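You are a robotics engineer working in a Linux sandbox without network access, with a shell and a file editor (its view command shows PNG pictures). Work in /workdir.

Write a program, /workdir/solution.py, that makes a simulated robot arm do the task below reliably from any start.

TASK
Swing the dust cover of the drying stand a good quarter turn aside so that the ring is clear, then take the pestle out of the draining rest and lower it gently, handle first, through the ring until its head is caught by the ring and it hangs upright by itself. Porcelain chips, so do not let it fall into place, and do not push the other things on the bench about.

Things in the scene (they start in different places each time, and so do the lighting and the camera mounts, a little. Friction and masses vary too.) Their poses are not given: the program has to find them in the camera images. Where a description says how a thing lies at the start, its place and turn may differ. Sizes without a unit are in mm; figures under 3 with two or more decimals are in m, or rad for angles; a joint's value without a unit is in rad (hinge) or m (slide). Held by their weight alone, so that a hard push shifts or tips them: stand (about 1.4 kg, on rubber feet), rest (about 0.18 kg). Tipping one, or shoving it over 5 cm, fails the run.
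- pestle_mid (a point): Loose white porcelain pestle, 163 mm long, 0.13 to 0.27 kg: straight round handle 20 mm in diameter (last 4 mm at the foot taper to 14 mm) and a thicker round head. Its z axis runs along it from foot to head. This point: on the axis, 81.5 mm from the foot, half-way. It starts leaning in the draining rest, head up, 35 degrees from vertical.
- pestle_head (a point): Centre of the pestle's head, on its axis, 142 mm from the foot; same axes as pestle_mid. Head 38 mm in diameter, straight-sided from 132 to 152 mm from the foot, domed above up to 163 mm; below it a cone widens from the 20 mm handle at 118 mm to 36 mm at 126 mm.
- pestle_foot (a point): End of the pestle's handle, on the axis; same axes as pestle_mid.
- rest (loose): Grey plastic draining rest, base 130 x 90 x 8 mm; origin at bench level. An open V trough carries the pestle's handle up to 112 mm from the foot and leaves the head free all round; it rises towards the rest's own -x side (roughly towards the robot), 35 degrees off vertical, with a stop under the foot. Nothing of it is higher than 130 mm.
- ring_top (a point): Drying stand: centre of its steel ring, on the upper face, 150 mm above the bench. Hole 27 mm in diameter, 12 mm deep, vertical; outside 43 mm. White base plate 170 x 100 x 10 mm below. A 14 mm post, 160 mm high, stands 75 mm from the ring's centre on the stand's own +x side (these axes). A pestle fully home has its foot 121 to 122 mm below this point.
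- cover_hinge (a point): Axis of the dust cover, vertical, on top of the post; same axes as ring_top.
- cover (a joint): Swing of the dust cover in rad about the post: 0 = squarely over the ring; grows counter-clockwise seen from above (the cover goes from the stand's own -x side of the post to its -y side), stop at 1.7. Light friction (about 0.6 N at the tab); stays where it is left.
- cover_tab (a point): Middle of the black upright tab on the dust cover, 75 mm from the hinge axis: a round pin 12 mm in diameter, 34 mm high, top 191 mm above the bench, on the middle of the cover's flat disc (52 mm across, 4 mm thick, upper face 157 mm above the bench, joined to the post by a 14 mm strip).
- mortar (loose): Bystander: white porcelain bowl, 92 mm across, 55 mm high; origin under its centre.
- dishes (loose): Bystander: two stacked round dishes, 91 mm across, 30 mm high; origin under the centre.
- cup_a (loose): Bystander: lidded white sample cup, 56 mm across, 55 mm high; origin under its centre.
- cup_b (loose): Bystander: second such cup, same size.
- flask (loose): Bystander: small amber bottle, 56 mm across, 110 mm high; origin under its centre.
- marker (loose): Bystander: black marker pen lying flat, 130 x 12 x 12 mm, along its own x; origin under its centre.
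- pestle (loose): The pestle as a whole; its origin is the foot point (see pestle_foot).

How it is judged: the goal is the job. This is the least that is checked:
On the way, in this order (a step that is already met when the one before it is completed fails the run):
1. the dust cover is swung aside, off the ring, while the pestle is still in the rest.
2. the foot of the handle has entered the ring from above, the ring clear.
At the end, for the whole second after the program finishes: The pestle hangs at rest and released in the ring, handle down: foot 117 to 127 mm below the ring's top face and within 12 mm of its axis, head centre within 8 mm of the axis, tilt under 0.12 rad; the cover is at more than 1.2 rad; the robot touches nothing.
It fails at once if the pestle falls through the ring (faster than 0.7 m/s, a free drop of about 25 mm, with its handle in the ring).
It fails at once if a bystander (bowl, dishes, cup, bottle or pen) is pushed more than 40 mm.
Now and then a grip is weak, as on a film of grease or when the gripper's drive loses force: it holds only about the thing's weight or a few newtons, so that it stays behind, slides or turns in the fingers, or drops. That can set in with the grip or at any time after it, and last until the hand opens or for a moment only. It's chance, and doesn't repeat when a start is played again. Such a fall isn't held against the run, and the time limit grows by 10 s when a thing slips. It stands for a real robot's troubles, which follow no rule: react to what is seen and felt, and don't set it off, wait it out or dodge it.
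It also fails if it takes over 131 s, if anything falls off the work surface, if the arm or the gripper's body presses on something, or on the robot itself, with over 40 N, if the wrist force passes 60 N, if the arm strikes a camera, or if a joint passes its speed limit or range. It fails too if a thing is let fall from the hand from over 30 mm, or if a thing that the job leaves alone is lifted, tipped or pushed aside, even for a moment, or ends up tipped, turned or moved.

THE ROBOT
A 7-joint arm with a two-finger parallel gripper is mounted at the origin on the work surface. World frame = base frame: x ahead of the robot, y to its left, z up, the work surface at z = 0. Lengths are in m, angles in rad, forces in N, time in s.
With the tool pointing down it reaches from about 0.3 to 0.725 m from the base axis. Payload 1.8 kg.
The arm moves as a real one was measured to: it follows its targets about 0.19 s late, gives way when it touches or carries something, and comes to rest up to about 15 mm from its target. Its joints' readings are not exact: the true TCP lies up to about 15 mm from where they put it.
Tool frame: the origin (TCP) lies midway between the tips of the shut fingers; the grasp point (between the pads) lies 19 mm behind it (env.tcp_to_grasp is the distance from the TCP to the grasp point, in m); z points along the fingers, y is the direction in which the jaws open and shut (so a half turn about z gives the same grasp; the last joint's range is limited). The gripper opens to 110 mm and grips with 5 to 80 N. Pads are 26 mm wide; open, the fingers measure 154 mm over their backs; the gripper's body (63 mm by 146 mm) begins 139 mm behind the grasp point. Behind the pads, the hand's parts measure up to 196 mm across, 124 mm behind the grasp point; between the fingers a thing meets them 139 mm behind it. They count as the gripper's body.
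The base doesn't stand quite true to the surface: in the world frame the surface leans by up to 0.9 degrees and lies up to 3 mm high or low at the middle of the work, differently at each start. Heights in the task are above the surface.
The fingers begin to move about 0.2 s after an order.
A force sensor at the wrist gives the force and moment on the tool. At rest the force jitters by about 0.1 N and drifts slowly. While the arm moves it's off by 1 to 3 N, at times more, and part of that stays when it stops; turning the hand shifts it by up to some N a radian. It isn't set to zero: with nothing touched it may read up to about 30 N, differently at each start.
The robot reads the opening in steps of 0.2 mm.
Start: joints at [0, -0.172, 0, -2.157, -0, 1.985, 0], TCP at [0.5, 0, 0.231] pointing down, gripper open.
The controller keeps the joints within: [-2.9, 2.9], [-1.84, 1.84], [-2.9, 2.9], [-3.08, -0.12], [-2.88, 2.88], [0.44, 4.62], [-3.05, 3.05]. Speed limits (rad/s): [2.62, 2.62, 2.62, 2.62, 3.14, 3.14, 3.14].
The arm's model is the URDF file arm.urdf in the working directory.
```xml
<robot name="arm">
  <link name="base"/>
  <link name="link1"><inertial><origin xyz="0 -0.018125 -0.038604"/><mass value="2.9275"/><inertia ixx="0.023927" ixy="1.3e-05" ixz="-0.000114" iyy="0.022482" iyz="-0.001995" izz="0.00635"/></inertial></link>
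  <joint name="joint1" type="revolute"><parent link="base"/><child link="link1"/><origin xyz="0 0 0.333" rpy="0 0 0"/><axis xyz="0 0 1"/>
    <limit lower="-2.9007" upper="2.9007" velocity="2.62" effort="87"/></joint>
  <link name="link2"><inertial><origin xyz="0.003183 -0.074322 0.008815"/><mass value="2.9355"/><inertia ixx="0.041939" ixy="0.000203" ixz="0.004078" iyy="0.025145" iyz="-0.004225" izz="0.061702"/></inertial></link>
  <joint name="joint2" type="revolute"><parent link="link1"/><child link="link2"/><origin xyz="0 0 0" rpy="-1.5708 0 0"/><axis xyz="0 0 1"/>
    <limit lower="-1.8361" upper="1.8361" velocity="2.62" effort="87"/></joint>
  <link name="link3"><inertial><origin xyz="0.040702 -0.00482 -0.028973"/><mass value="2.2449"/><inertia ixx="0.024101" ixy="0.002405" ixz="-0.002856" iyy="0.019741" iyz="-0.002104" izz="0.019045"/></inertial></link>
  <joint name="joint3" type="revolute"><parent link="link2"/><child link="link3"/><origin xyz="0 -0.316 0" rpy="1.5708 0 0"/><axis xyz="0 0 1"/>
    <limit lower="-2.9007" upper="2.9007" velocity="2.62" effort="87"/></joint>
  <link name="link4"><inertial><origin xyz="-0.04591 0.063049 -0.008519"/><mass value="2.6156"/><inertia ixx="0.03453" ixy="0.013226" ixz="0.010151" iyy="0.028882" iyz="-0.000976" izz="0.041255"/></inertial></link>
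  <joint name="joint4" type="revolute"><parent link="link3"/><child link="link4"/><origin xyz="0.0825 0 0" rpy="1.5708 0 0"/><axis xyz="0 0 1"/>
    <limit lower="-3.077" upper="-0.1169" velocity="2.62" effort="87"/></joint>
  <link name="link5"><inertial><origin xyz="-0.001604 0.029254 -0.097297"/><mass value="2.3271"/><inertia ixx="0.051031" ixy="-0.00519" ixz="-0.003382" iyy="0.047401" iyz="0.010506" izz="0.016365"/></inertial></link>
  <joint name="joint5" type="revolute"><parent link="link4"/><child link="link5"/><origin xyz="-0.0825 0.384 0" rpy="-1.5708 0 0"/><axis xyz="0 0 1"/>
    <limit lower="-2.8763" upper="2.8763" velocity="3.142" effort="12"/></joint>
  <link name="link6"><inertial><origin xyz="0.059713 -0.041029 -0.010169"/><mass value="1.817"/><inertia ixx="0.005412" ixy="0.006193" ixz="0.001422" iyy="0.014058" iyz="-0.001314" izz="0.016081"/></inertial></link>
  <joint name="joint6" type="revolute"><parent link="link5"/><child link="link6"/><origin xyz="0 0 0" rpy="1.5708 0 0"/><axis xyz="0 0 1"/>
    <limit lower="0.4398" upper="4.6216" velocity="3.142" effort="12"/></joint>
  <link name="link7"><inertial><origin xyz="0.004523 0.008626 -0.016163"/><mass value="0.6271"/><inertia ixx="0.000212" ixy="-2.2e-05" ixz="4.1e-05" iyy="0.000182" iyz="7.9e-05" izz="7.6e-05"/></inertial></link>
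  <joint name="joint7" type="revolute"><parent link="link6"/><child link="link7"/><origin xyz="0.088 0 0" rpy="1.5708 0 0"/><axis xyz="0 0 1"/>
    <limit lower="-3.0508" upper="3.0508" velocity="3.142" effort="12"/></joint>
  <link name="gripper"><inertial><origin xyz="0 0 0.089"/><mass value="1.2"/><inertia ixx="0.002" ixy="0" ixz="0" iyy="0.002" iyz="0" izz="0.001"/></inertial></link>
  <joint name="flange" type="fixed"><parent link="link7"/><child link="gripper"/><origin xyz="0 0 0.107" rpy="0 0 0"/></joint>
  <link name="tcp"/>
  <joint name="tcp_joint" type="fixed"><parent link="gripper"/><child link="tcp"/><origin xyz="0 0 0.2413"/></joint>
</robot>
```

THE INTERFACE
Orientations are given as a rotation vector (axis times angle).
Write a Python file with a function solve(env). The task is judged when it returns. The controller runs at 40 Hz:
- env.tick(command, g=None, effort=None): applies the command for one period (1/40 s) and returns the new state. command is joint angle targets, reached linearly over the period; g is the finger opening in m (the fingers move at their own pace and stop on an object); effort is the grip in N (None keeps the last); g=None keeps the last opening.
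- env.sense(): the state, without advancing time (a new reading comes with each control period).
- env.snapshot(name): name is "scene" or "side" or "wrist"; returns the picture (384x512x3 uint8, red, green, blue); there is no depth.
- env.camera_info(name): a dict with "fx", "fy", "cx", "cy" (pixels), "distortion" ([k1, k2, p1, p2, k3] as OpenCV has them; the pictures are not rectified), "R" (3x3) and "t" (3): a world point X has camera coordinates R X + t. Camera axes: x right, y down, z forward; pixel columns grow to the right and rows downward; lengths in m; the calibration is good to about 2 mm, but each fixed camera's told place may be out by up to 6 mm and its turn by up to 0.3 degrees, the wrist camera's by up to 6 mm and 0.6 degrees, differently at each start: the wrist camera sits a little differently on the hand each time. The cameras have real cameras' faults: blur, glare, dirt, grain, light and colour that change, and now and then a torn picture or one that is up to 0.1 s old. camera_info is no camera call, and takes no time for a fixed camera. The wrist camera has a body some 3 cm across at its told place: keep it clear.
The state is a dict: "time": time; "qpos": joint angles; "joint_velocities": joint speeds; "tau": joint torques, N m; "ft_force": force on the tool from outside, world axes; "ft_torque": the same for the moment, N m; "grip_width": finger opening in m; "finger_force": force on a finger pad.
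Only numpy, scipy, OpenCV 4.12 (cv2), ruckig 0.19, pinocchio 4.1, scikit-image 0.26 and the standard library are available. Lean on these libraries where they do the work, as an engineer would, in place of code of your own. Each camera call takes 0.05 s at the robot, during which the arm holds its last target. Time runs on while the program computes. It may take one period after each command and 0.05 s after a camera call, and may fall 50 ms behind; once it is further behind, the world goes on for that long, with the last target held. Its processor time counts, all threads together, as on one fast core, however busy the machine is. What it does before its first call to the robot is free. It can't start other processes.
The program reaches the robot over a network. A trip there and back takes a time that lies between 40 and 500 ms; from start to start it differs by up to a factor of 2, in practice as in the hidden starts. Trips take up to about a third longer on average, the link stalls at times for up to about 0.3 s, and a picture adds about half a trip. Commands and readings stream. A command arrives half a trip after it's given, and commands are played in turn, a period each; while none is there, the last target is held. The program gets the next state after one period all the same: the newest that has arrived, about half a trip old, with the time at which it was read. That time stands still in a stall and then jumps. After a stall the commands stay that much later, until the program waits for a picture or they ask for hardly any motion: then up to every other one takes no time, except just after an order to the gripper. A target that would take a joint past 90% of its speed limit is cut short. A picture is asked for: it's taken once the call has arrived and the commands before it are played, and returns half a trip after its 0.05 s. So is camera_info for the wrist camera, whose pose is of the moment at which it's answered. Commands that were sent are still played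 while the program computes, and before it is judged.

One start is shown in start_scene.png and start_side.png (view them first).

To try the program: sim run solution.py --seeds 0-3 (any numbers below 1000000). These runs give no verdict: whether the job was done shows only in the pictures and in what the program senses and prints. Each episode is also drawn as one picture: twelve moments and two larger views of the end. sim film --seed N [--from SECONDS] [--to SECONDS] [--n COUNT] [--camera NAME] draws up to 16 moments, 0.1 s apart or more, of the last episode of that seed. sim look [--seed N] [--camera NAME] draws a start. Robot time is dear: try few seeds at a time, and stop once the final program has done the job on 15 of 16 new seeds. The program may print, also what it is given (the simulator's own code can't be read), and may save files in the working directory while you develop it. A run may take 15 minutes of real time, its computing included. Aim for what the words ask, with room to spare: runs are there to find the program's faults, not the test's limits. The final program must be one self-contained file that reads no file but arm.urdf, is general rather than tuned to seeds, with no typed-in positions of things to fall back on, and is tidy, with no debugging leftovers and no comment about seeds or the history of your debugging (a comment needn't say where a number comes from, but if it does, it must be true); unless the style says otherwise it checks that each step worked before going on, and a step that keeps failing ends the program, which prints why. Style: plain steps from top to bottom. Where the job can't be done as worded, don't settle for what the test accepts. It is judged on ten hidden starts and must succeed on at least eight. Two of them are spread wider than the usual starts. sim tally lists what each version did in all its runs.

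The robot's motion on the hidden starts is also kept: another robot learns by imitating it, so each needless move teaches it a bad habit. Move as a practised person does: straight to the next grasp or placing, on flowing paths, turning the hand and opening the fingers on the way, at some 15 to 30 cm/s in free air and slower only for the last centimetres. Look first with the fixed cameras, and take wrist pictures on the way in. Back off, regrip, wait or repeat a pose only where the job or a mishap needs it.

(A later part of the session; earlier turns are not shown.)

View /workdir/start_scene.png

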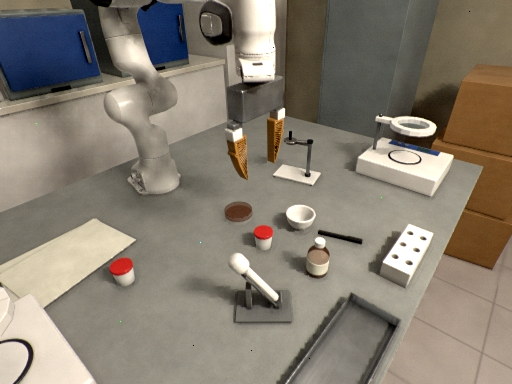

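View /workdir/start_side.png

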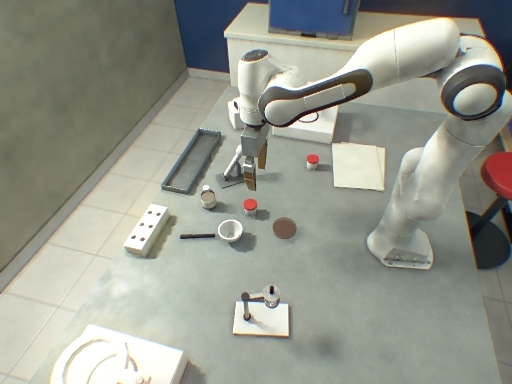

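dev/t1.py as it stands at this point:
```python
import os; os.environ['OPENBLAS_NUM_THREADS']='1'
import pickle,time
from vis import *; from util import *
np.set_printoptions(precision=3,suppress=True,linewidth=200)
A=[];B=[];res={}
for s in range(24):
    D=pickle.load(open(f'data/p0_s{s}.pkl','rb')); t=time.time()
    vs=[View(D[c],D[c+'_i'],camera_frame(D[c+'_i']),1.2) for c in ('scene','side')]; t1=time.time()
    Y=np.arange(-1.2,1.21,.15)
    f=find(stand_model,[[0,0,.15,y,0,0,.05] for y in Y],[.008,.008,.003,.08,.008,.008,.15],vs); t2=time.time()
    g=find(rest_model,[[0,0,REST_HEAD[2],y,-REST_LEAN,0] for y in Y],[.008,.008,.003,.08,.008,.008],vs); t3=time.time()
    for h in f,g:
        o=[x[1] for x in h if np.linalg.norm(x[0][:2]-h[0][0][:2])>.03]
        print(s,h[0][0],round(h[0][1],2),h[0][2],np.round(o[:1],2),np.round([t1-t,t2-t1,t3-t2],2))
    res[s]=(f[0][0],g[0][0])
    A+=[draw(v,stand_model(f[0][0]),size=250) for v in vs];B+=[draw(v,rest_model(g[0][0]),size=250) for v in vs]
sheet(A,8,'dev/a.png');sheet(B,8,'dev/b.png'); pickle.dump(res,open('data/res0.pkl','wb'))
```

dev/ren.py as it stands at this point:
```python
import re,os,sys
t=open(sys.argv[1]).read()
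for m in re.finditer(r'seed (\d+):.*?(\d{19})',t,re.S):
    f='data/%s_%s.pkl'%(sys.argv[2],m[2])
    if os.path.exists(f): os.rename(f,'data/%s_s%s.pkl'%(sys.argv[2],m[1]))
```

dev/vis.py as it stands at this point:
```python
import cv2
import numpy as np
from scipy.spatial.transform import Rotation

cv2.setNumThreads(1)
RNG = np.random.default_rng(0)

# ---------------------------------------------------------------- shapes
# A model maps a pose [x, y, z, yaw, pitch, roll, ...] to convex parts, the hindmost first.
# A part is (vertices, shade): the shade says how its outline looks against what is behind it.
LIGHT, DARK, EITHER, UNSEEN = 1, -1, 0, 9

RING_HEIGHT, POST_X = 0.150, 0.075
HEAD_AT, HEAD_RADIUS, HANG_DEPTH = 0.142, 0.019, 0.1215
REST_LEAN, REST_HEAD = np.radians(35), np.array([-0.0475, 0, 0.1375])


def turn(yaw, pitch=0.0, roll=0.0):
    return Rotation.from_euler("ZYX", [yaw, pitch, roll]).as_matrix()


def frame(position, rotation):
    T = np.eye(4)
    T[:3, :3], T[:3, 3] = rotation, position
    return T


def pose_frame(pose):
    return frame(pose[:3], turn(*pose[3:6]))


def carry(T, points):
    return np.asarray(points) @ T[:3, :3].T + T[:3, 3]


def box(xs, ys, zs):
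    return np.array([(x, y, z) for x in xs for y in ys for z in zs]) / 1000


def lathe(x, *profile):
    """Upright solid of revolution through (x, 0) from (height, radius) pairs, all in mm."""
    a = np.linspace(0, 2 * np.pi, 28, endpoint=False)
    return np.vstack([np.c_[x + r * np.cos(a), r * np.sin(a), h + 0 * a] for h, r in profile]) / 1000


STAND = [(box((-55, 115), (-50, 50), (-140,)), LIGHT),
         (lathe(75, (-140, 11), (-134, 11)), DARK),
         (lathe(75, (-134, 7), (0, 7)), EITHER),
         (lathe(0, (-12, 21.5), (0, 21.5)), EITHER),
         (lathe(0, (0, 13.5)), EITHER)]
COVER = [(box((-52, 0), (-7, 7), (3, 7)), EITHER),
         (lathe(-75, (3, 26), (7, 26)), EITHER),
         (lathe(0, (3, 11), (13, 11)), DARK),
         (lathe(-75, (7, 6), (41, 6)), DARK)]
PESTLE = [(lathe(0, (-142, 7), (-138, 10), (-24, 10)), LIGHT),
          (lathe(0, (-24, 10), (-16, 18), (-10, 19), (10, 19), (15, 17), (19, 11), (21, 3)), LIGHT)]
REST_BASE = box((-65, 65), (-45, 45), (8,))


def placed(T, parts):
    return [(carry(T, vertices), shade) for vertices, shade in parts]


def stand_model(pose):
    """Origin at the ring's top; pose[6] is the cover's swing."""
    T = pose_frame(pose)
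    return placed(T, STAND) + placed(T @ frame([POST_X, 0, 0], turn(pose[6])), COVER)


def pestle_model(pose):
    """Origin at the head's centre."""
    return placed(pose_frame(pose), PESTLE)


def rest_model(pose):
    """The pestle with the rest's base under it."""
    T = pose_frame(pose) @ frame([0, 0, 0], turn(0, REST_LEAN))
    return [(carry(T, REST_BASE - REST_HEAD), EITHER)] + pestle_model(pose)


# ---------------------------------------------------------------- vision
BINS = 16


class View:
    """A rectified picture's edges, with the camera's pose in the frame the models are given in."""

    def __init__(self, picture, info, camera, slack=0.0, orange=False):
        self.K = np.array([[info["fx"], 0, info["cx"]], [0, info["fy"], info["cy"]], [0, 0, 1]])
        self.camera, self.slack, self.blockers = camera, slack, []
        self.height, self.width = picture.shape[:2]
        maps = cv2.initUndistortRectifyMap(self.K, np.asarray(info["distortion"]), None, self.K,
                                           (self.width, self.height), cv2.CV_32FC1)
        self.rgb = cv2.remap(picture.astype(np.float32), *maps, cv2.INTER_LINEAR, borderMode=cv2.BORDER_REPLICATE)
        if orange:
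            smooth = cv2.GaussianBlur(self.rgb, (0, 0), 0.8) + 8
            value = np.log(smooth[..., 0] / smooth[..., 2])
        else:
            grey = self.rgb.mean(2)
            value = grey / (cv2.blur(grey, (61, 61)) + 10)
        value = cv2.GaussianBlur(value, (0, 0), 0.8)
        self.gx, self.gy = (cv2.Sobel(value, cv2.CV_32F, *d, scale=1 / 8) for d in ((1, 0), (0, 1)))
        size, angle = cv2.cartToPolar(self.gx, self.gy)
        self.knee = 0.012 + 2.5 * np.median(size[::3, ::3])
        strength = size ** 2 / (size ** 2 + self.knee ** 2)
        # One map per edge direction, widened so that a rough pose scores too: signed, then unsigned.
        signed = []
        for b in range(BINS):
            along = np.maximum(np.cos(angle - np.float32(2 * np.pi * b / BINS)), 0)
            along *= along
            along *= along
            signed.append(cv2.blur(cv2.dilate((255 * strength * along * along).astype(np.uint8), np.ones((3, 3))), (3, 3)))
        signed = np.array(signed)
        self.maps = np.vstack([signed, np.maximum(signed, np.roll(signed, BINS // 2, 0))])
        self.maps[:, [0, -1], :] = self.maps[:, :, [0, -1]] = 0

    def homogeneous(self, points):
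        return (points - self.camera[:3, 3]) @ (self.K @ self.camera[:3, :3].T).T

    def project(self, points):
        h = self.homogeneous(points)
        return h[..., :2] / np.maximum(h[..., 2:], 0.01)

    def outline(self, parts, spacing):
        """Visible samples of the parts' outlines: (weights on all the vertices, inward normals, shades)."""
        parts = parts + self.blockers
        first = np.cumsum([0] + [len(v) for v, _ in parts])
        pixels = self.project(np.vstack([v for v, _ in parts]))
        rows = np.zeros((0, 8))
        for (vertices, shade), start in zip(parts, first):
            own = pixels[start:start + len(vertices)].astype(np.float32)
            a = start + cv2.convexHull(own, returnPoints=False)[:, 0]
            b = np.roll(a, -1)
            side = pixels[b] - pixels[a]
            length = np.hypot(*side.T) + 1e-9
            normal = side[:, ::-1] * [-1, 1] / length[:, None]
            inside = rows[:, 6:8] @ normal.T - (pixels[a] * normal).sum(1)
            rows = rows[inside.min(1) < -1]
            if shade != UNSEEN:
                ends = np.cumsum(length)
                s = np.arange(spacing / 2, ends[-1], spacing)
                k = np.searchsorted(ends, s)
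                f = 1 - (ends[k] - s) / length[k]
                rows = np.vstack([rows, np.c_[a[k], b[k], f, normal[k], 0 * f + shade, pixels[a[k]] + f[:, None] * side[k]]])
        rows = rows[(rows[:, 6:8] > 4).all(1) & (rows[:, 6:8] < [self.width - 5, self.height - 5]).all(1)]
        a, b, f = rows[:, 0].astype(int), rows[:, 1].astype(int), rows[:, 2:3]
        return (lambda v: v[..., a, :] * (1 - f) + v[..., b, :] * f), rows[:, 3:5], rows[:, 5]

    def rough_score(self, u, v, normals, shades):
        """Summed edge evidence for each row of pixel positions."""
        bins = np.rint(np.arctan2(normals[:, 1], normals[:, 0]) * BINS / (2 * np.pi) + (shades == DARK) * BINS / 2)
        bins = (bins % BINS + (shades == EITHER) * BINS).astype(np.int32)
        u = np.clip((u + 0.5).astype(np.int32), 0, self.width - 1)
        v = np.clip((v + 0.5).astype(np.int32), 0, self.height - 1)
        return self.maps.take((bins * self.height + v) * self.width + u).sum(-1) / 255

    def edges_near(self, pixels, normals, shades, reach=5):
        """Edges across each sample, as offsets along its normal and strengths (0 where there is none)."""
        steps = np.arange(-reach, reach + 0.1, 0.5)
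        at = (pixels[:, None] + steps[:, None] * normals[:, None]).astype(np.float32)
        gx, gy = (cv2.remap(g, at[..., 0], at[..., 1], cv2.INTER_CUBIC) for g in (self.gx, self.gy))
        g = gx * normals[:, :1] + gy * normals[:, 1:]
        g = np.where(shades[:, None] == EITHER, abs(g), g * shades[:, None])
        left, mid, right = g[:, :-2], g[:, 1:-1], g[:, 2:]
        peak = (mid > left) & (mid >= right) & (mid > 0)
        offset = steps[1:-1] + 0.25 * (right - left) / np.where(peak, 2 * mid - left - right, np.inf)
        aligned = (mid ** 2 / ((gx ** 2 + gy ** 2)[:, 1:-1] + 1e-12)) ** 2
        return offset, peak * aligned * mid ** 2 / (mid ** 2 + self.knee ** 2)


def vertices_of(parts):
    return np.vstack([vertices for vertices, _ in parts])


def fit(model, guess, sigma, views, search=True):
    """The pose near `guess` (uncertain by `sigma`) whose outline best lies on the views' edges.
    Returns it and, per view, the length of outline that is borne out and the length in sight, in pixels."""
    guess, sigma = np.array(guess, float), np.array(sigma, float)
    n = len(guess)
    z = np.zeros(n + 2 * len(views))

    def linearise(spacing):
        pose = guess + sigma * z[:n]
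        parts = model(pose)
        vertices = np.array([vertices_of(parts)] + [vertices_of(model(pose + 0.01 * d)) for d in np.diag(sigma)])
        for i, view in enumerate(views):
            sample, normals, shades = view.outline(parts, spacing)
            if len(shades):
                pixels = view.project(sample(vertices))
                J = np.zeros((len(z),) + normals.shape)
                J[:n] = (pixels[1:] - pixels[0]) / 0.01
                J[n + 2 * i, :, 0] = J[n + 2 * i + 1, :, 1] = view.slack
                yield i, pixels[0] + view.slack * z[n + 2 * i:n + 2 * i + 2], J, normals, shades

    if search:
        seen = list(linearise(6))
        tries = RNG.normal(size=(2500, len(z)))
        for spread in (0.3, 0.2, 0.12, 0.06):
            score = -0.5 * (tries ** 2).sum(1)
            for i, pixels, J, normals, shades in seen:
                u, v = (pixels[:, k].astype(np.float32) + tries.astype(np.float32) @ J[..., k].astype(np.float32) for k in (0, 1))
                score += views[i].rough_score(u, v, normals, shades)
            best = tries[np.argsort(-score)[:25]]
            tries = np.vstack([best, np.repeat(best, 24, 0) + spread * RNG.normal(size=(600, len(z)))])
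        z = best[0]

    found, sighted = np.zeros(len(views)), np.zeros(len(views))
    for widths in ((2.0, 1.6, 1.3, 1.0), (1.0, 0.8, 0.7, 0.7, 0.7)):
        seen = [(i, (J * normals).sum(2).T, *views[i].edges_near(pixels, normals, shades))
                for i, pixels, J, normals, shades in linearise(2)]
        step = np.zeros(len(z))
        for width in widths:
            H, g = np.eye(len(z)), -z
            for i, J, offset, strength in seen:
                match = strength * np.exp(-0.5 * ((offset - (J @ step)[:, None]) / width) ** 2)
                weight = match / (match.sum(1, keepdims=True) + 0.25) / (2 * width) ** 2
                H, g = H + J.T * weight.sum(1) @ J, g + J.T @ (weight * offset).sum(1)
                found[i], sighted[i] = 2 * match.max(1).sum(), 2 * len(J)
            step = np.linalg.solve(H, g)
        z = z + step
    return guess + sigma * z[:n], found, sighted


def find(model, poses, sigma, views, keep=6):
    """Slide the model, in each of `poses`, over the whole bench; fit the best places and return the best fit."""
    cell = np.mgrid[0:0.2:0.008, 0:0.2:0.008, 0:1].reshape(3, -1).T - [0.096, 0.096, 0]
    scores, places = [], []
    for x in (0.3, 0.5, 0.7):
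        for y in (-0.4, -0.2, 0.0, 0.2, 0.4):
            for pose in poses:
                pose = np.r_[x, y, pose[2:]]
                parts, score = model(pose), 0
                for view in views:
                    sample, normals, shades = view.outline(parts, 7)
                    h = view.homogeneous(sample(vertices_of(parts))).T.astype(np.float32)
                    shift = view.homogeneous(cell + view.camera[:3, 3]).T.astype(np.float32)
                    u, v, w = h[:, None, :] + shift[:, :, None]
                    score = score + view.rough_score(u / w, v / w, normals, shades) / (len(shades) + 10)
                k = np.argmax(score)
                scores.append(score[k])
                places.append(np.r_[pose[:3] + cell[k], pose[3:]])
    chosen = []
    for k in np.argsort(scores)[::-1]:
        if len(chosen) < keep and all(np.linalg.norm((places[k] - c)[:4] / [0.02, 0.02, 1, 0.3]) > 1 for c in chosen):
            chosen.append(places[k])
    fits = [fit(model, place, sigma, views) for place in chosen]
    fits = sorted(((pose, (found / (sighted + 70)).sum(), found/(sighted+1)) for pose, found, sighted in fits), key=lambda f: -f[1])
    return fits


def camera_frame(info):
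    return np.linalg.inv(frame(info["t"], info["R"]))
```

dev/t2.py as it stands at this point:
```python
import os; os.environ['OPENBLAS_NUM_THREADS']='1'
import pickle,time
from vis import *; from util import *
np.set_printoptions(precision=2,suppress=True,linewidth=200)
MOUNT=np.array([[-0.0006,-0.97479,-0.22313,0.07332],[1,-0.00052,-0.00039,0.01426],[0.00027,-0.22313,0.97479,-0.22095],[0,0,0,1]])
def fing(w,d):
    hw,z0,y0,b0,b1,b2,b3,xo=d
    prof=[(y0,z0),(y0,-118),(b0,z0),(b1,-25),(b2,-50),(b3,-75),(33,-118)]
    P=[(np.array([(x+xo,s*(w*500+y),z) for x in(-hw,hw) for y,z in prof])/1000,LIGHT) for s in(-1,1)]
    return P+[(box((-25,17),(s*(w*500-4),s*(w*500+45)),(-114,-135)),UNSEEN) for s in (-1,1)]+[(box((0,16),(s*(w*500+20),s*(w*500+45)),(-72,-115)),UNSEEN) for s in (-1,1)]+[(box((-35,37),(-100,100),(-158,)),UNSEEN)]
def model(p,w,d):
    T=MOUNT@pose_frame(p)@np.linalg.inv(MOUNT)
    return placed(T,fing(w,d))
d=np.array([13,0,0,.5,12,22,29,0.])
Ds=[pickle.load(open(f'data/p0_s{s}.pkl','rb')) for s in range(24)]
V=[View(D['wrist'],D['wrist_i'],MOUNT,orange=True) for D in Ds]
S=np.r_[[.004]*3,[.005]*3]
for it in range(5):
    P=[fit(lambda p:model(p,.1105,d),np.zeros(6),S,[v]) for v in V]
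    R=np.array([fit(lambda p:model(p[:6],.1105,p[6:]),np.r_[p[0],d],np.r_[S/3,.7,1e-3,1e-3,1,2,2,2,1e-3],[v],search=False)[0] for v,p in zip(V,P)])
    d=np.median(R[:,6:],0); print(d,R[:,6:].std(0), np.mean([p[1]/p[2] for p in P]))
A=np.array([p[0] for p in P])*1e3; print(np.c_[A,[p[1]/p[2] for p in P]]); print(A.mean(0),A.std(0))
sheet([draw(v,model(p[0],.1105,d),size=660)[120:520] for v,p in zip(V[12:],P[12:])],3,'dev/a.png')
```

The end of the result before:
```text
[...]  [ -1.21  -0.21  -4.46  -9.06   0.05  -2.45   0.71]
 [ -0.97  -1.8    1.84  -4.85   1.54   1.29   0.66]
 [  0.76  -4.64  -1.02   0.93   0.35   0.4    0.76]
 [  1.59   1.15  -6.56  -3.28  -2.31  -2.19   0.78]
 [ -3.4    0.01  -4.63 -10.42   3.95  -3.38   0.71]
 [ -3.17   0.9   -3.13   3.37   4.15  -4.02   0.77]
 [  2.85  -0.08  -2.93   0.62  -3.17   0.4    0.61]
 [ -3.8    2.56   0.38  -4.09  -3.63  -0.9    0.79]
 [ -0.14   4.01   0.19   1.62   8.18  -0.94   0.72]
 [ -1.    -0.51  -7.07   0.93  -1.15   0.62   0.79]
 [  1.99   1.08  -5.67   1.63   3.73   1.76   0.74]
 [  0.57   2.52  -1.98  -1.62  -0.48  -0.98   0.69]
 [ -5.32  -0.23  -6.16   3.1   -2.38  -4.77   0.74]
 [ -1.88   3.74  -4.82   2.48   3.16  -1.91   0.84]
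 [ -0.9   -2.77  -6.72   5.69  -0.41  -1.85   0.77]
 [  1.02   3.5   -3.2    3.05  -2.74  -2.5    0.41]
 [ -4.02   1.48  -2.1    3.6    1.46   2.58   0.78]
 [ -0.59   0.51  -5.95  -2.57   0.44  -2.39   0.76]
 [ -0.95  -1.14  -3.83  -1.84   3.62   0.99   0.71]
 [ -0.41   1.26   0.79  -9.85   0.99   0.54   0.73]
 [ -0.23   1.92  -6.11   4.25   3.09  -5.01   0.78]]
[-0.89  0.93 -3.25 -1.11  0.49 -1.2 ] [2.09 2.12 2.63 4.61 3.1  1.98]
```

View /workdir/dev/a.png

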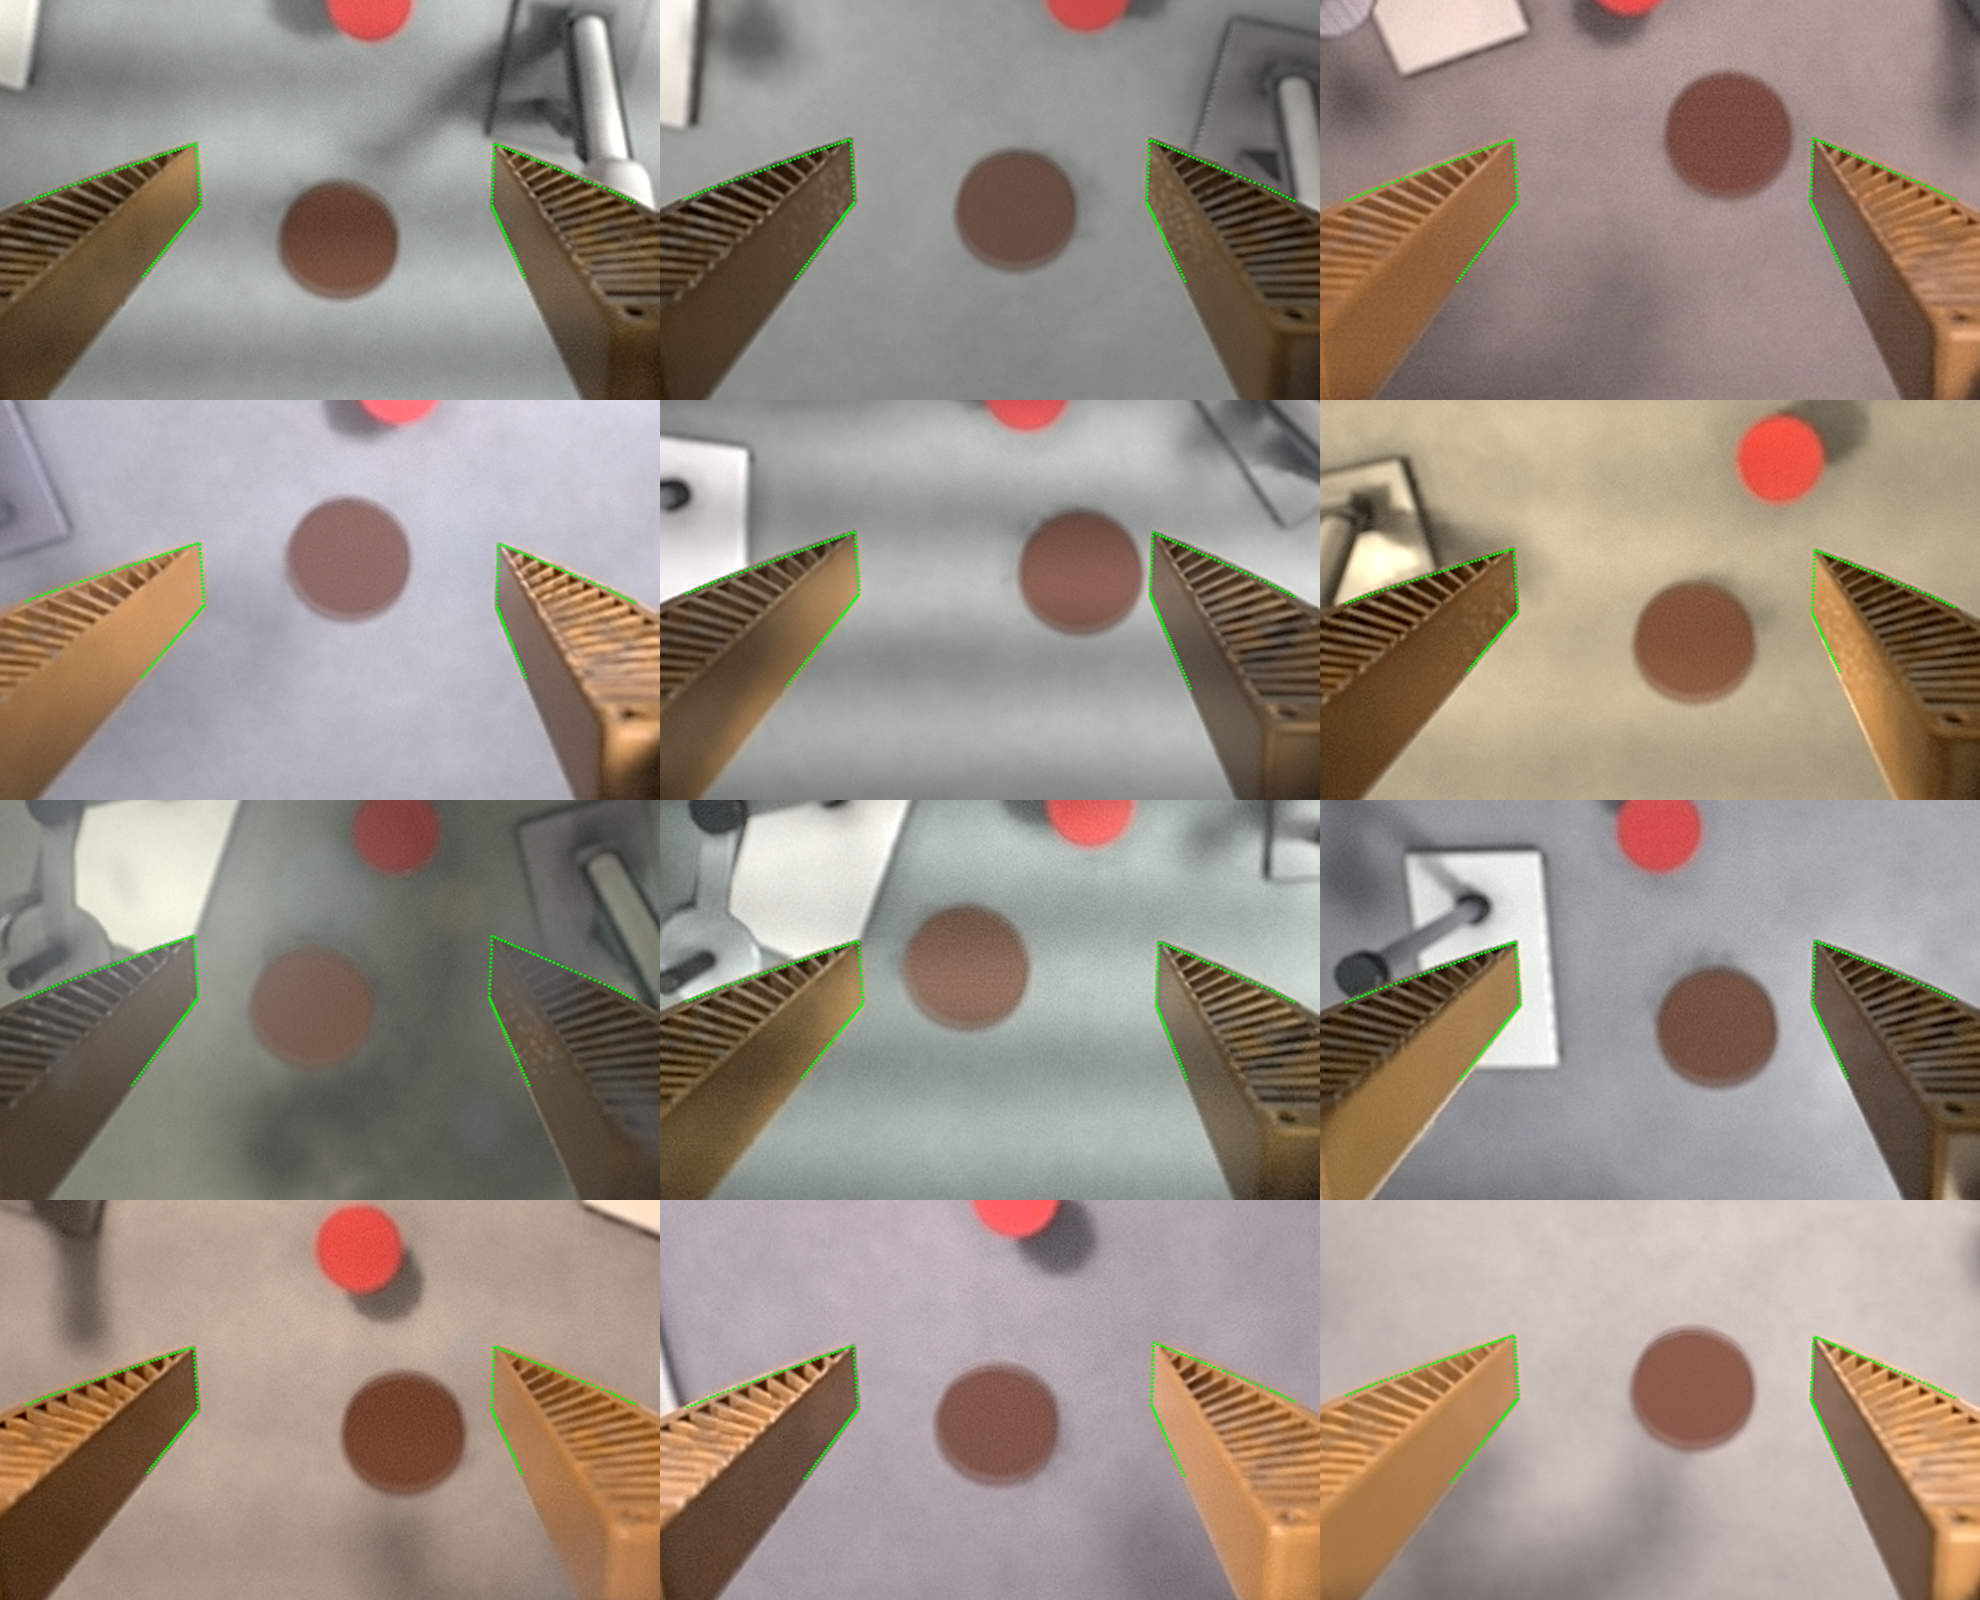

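```bash
cd /workdir; python - <<'E'
s=open('dev/vis.py').read()
s=s.replace("""            smooth = cv2.GaussianBlur(self.rgb, (0, 0), 0.8) + 8
            value = np.log(smooth[..., 0] / smooth[..., 2])
""","""            red, _, blue = np.moveaxis(self.rgb / np.median(self.rgb[:self.height // 2:4, ::4], (0, 1)), 2, 0)
            value = 2 * cv2.GaussianBlur(red - blue, (0, 0), 0.8)
""")
open('dev/vis.py','w').write(s)
s=open('dev/t2.py').read()
import re
s=re.sub(r"return P\+.*","return P+[(box((-35,37),(-100,100),(-158,)),UNSEEN)]",s)
s=s.replace("(y0,-118)","(y0,-125)").replace("(33,-118)","(b4,-100),(b4,-125)").replace("b3,xo=d","b3,b4=d;xo=0").replace("[13,0,0,.5,12,22,29,0.]","[12.8,0,0.3,.7,13,25,34,40.]").replace(".7,1e-3,1e-3,1,2,2,2,1e-3",".7,1e-3,.5,1,2,2,2,2").replace("range(5)","range(8)")
s=s.replace("size=660)[120:520]","size=660)[160:520]")
open('dev/t2.py','w').write(s)
E
python dev/t2.py
```

View /workdir/dev/a.png

```text
[12.66 -0.    0.3   0.56 14.31 25.94 33.84 39.11] [0.2  0.   0.06 0.2  0.49 0.35 0.44 1.19] 0.6534820270816452
[12.58  0.    0.28  0.7  14.88 26.17 34.02 38.67] [0.19 0.   0.06 0.2  0.41 0.32 0.29 0.61] 0.706318605723577
[12.52  0.    0.24  0.97 15.19 26.28 34.05 38.45] [0.19 0.   0.06 0.21 0.41 0.34 0.27 0.51] 0.7152258136348184
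[12.44  0.    0.17  1.23 15.42 26.37 34.1  38.31] [0.12 0.   0.06 0.2  0.4  0.31 0.25 0.45] 0.7228479206504472
[12.41  0.    0.12  1.5  15.59 26.44 34.08 38.19] [0.18 0.   0.06 0.2  0.4  0.34 0.27 0.42] 0.7210201525960936
[12.35  0.    0.06  1.71 15.72 26.49 34.04 38.12] [0.12 0.   0.06 0.2  0.4  0.32 0.27 0.42] 0.7268614248122373
[12.31  0.   -0.    1.91 15.84 26.53 34.05 38.06] [0.11 0.   0.06 0.19 0.42 0.31 0.26 0.42] 0.7280749868436103
[12.26  0.   -0.06  2.1  15.92 26.56 34.05 38.02] [0.11 0.   0.06 0.2  0.41 0.32 0.27 0.4 ] 0.7292871891833714
[[ 1.62  3.76 -1.53 -6.64 -4.73 -1.29  0.76]
 [-3.79  2.75 -0.83 -0.83 -4.14 -2.62  0.72]
 [-0.15  4.91  1.17  5.78  3.7   2.06  0.73]
 [-1.03  0.63 -2.81 -2.46  0.68 -0.76  0.74]
 [-0.62 -2.35  3.63 -5.95 -0.85 -3.32  0.76]
 [ 0.12 -4.23  0.51  1.88  3.14  0.46  0.8 ]
 [ 1.31  1.89 -4.47 -1.18 -1.15 -0.94  0.67]
 [-2.34  1.66 -6.89 -5.63  0.05  2.95  0.74]
 [-3.05  2.2  -1.38  6.65  4.13 -0.92  0.64]
 [ 2.09  1.75 -2.37  2.37  0.5   5.81  0.66]
 [-4.08  3.31  2.41 -2.4  -2.72  0.26  0.79]
 [-0.07  4.41  2.89  2.51  7.98 -1.45  0.69]
 [ 0.01 -0.47 -5.34  2.03 -5.75 -1.45  0.75]
 [ 1.28  2.69 -3.79  2.69  6.89  7.39  0.7 ]
 [ 0.55  3.4  -1.49 -0.58 -0.47  1.05  0.75]
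 [-5.07 -0.08 -5.24  1.18 -4.24 -5.73  0.78]
 [-1.04  4.24 -3.7   5.35  0.19 -2.66  0.74]
 [-1.59 -1.26 -5.8   7.56  2.84  2.83  0.75]
 [ 1.05  4.52 -2.84  5.93 -2.62 -1.41  0.55]
 [-3.09  2.19 -0.47  6.3  -2.36  3.29  0.73]
 [ 0.43  0.28 -3.18  0.8  -3.59 -5.16  0.62]
 [-0.98 -0.55 -2.79  1.78  4.85  1.86  0.8 ]
 [-0.01  2.76  1.8  -1.43  1.82  5.52  0.8 ]
 [-0.18  2.57 -5.42  5.04  2.46 -4.05  0.82]]
[-0.78  1.71 -2.    1.28  0.27  0.07] [1.88 2.26 2.87 4.   3.64 3.33]
```

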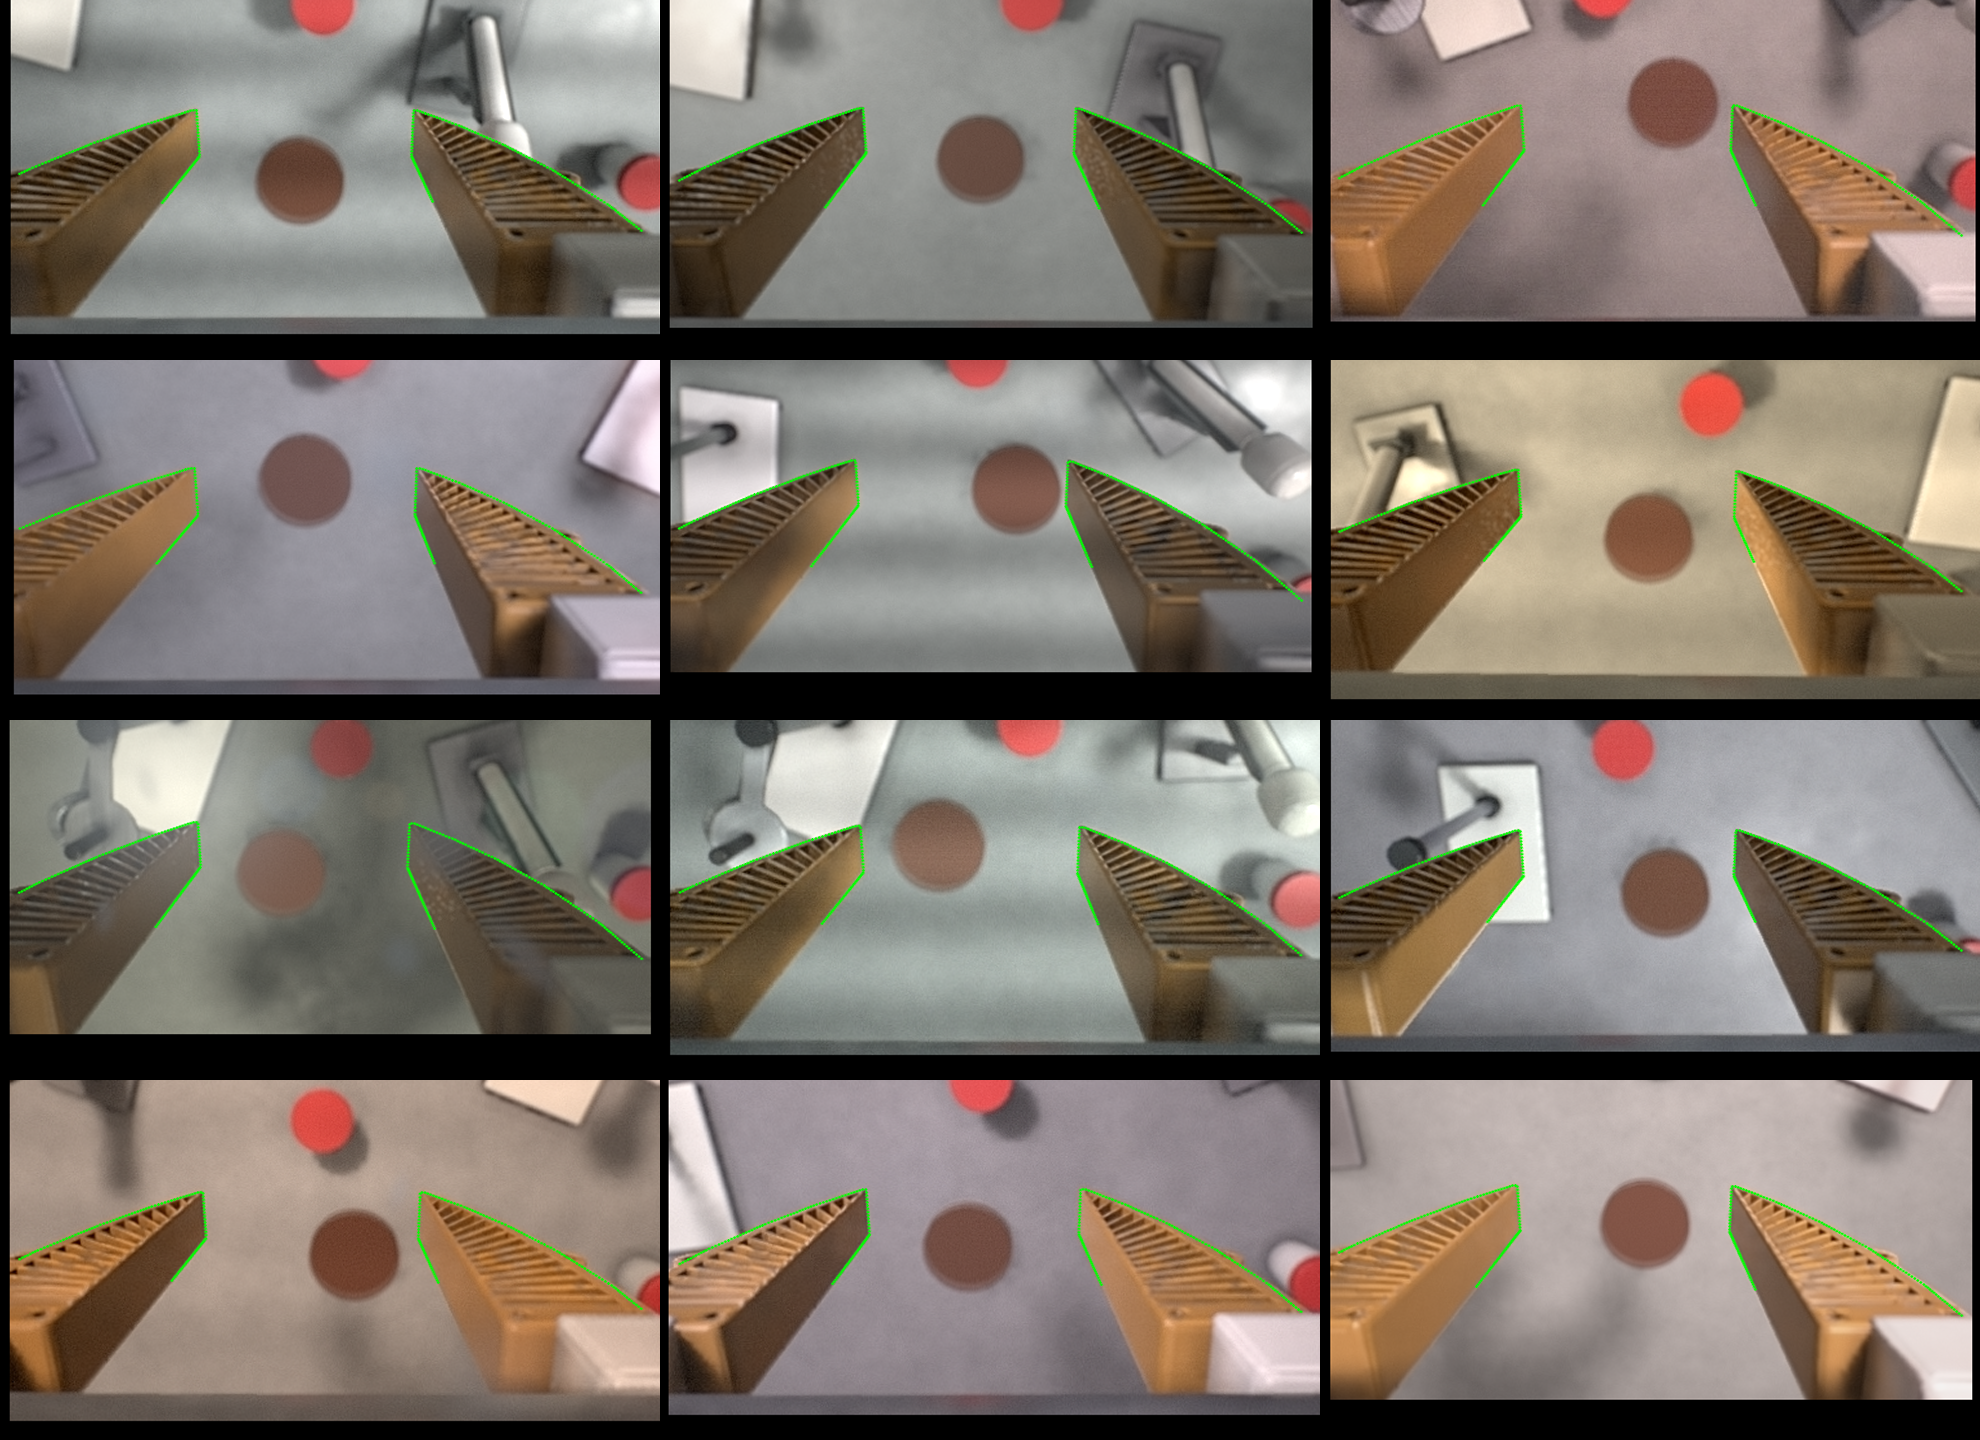

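```bash
cd /workdir; python - <<'E'
s=open('dev/vis.py').read()
s=s.replace("np.array([-0.0475, 0, 0.1375])","np.array([-0.050, 0, 0.147])")
s=s.replace("REST_BASE = box((-65, 65), (-45, 45), (8,))","""REST = [(box((-65, 65), (-45, 45), (0, 8)), DARK), (box((-39, -30), (-13, 13), (8, 70)), DARK)]
TROUGH = [(box((-4, -1), (-17.5, 17.5), (-146, -30)), DARK)]""")
s=s.replace('''    T = pose_frame(pose) @ frame([0, 0, 0], turn(0, REST_LEAN))
    return [(carry(T, REST_BASE - REST_HEAD), EITHER)] + pestle_model(pose)''','''    T = pose_frame(pose)
    return placed(T @ np.linalg.inv(frame(REST_HEAD, turn(0, -REST_LEAN))), REST) + placed(T, TROUGH + PESTLE)''')
open('dev/vis.py','w').write(s)
E
python dev/t1.py | awk 'NR%2==0'
cat dev/vis.py > dev/probe1.py; cat >> dev/probe1.py <<'E'
import pinocchio as pin, pickle, time
from scipy.spatial.transform import Slerp
M=pin.buildModelFromUrdf('arm.urdf'); DD=M.createData(); F=M.getFrameId('tcp')
def fk(q):
    pin.framesForwardKinematics(M,DD,q); return DD.oMf[F].homogeneous.copy()
def ik(T,q):
    for _ in range(4):
        C=fk(q); e=np.r_[T[:3,3]-C[:3,3],pin.log3(T[:3,:3]@C[:3,:3].T)]
        J=pin.computeFrameJacobian(M,DD,q,F,pin.LOCAL_WORLD_ALIGNED)
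        q=q+J.T@np.linalg.solve(J@J.T+1e-4*np.eye(6),e)
    return q
DOWN=np.diag([1.,-1,-1])
def solve(env):
    L=[];S=[]
    st=dict(q=env.sense()['qpos'].copy())
    def tick(g=None):
        s=env.tick(st['q'],g); L.append((st['q'].copy(),s))
    def go(T,dur,g=None,hold=1.0):
        A=fk(st['q']); w=pin.log3(T[:3,:3]@A[:3,:3].T)
        for u in np.linspace(0,1,int(dur*40)):
            s=u**3*(10-15*u+6*u*u)
            st['q']=ik(frame(A[:3,3]+s*(T[:3,3]-A[:3,3]),pin.exp3(s*w)@A[:3,:3]),st['q']); tick(g)
        for _ in range(int(hold*40)): tick()
    def snap(n):
        im=env.snapshot('wrist'); S.append((n,im,env.sense(),env.camera_info('wrist'),env.sense()))
    vs=[View(env.snapshot(c),env.camera_info(c),camera_frame(env.camera_info(c)),1.2) for c in ('scene','side')]
    Y=np.arange(-1.2,1.21,.15)
    a=find(stand_model,[[0,0,.15,y,0,0,.15] for y in Y],[.008,.008,.003,.08,.008,.008,.15],vs)[0][0]
    b=find(rest_model,[[0,0,REST_HEAD[2],y,-REST_LEAN,0] for y in Y],[.008,.008,.003,.08,.008,.008],vs)[0][0]
    snap('start')
    T=pose_frame(a)@frame([POST_X,0,0],turn(a[6]))@frame([-.075,0,.08],DOWN)
    go(T,2,.04); snap('tab')
    for d in ([.003,0,0],[0,.003,0],[0,0,.003],[-.003,0,0],[0,-.003,0]):
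        T=frame(d,np.eye(3))@T; go(T,.4,hold=.6)
    T=pose_frame(b)@frame([0,0,.065],DOWN)
    go(T,2.5,.07); snap('pestle')
    for d in ([0,0,.01],[0,0,-.01],[0.003,0,0]):
        T=frame(d,np.eye(3))@T; go(T,.4,hold=.6)
    n=str(time.time_ns()); pickle.dump(dict(L=L,S=S,a=a,b=b),open('data/p1_%s.pkl'%n,'wb')); print(n)
E
sim run dev/probe1.py --seeds 0-3 | tee data/log.txt; python dev/ren.py data/log.txt p1
```

```text
0 [ 0.523  0.179  0.15   0.272 -0.608  0.   ] 0.6 [0.273 0.49 ] [] [0.05 0.86 0.62]
1 [ 0.464 -0.108  0.144 -0.242 -0.608 -0.004] 0.66 [0.478 0.346] [] [0.05 0.86 0.57]
2 [ 0.524  0.244  0.148 -0.419 -0.611 -0.001] 0.72 [0.549 0.359] [0.17] [0.04 0.81 0.58]
3 [ 0.507 -0.364  0.146 -0.026 -0.615  0.001] 0.63 [0.461 0.314] [0.24] [0.04 0.81 0.65]
4 [ 0.444  0.17   0.148 -0.604 -0.609 -0.   ] 0.74 [0.538 0.399] [0.23] [0.04 0.94 0.62]
5 [ 0.513 -0.229  0.145 -0.858 -0.611  0.003] 0.7 [0.491 0.397] [] [0.03 0.82 0.59]
6 [ 0.455  0.317  0.148 -0.023 -0.614  0.001] 0.51 [0.372 0.269] [0.21] [0.03 0.82 0.58]
7 [ 0.49  -0.209  0.146  0.567 -0.618  0.004] 0.64 [0.393 0.416] [0.24] [0.03 0.83 0.61]
8 [ 0.46   0.217  0.145 -0.273 -0.609  0.001] 0.6 [0.445 0.315] [0.23] [0.03 0.84 0.61]
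9 [ 0.449 -0.353  0.148  0.41  -0.611 -0.007] 0.68 [0.465 0.368] [0.18] [0.03 0.81 0.57]
10 [ 0.431  0.232  0.148  0.038 -0.607  0.001] 0.57 [0.366 0.351] [0.19] [0.03 0.82 0.6 ]
11 [ 0.418  0.355  0.146 -0.583 -0.614  0.002] 0.84 [0.537 0.534] [0.25] [0.03 0.86 0.61]
12 [ 0.461 -0.124  0.146 -0.193 -0.614  0.003] 0.73 [0.594 0.314] [0.2] [0.04 0.82 0.59]
13 [ 0.41  -0.159  0.147 -0.229 -0.608  0.   ] 0.94 [0.627 0.564] [] [0.04 0.82 0.59]
14 [ 0.55  -0.231  0.148  0.662 -0.61   0.002] 0.51 [0.342 0.289] [0.17] [0.03 0.83 0.59]
15 [ 0.448  0.298  0.147  0.306 -0.613  0.004] 0.62 [0.448 0.351] [] [0.04 0.84 0.6 ]
16 [ 0.49  -0.206  0.15   0.646 -0.609 -0.   ] 0.61 [0.383 0.374] [0.23] [0.03 0.81 0.57]
17 [ 0.393  0.24   0.148  0.21  -0.612  0.002] 0.58 [0.329 0.406] [0.2] [0.03 0.78 0.55]
18 [ 0.425 -0.169  0.145  0.307 -0.619 -0.001] 0.64 [0.463 0.339] [] [0.03 0.78 0.56]
19 [ 0.505 -0.2    0.148  0.043 -0.615  0.004] 0.66 [0.52  0.293] [0.19] [0.03 0.79 0.58]
20 [ 0.496 -0.367  0.151  0.668 -0.618 -0.006] 0.71 [0.427 0.449] [0.22] [0.03 0.83 0.58]
21 [ 0.549  0.255  0.147 -0.336 -0.607 -0.001] 0.75 [0.519 0.437] [0.21] [0.03 0.79 0.58]
22 [ 0.565 -0.258  0.147  0.394 -0.613  0.001] 0.5 [0.351 0.267] [0.16] [0.03 0.83 0.6 ]
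23 [ 0.468  0.353  0.147  0.082 -0.608  0.001] 0.59 [0.449 0.309] [0.23] [0.03 0.85 0.61]
seed 0: ran (21.74 s, 1.12 s of it while the program computed)
  peaks (forces smoothed over 0.04 s; joint_speed as a share of its limit): {'wrist_N': 0.76, 'joint_speed': 0.25}
  printed:
    1799219633399138509
seed 1: ran (19.82 s, 1.18 s of it while the program computed)
  peaks (forces smoothed over 0.04 s; joint_speed as a share of its limit): {'wrist_N': 0.92, 'joint_speed': 0.32}
  printed:
    1799219632028863411
seed 2: ran (21.97 s, 1.36 s of it while the program computed)
  peaks (forces smoothed over 0.04 s; joint_speed as a share of its limit): {'wrist_N': 2.01, 'joint_speed': 0.49}
  printed:
    1799219632236126371
seed 3: ran (20.3 s, 1.41 s of it while the program computed)
  peaks (forces smoothed over 0.04 s; joint_speed as a share of its limit): {'wrist_N': 1.21, 'joint_speed': 0.34}
  printed:
    1799219631953359563
seed 0 drawn, picture: /workdir/pics/film_30_0.png
seed 1 drawn, picture: /workdir/pics/film_30_1.png
seed 2 drawn, picture: /workdir/pics/film_30_2.png
seed 3 drawn, picture: /workdir/pics/film_30_3.png
4 run
```

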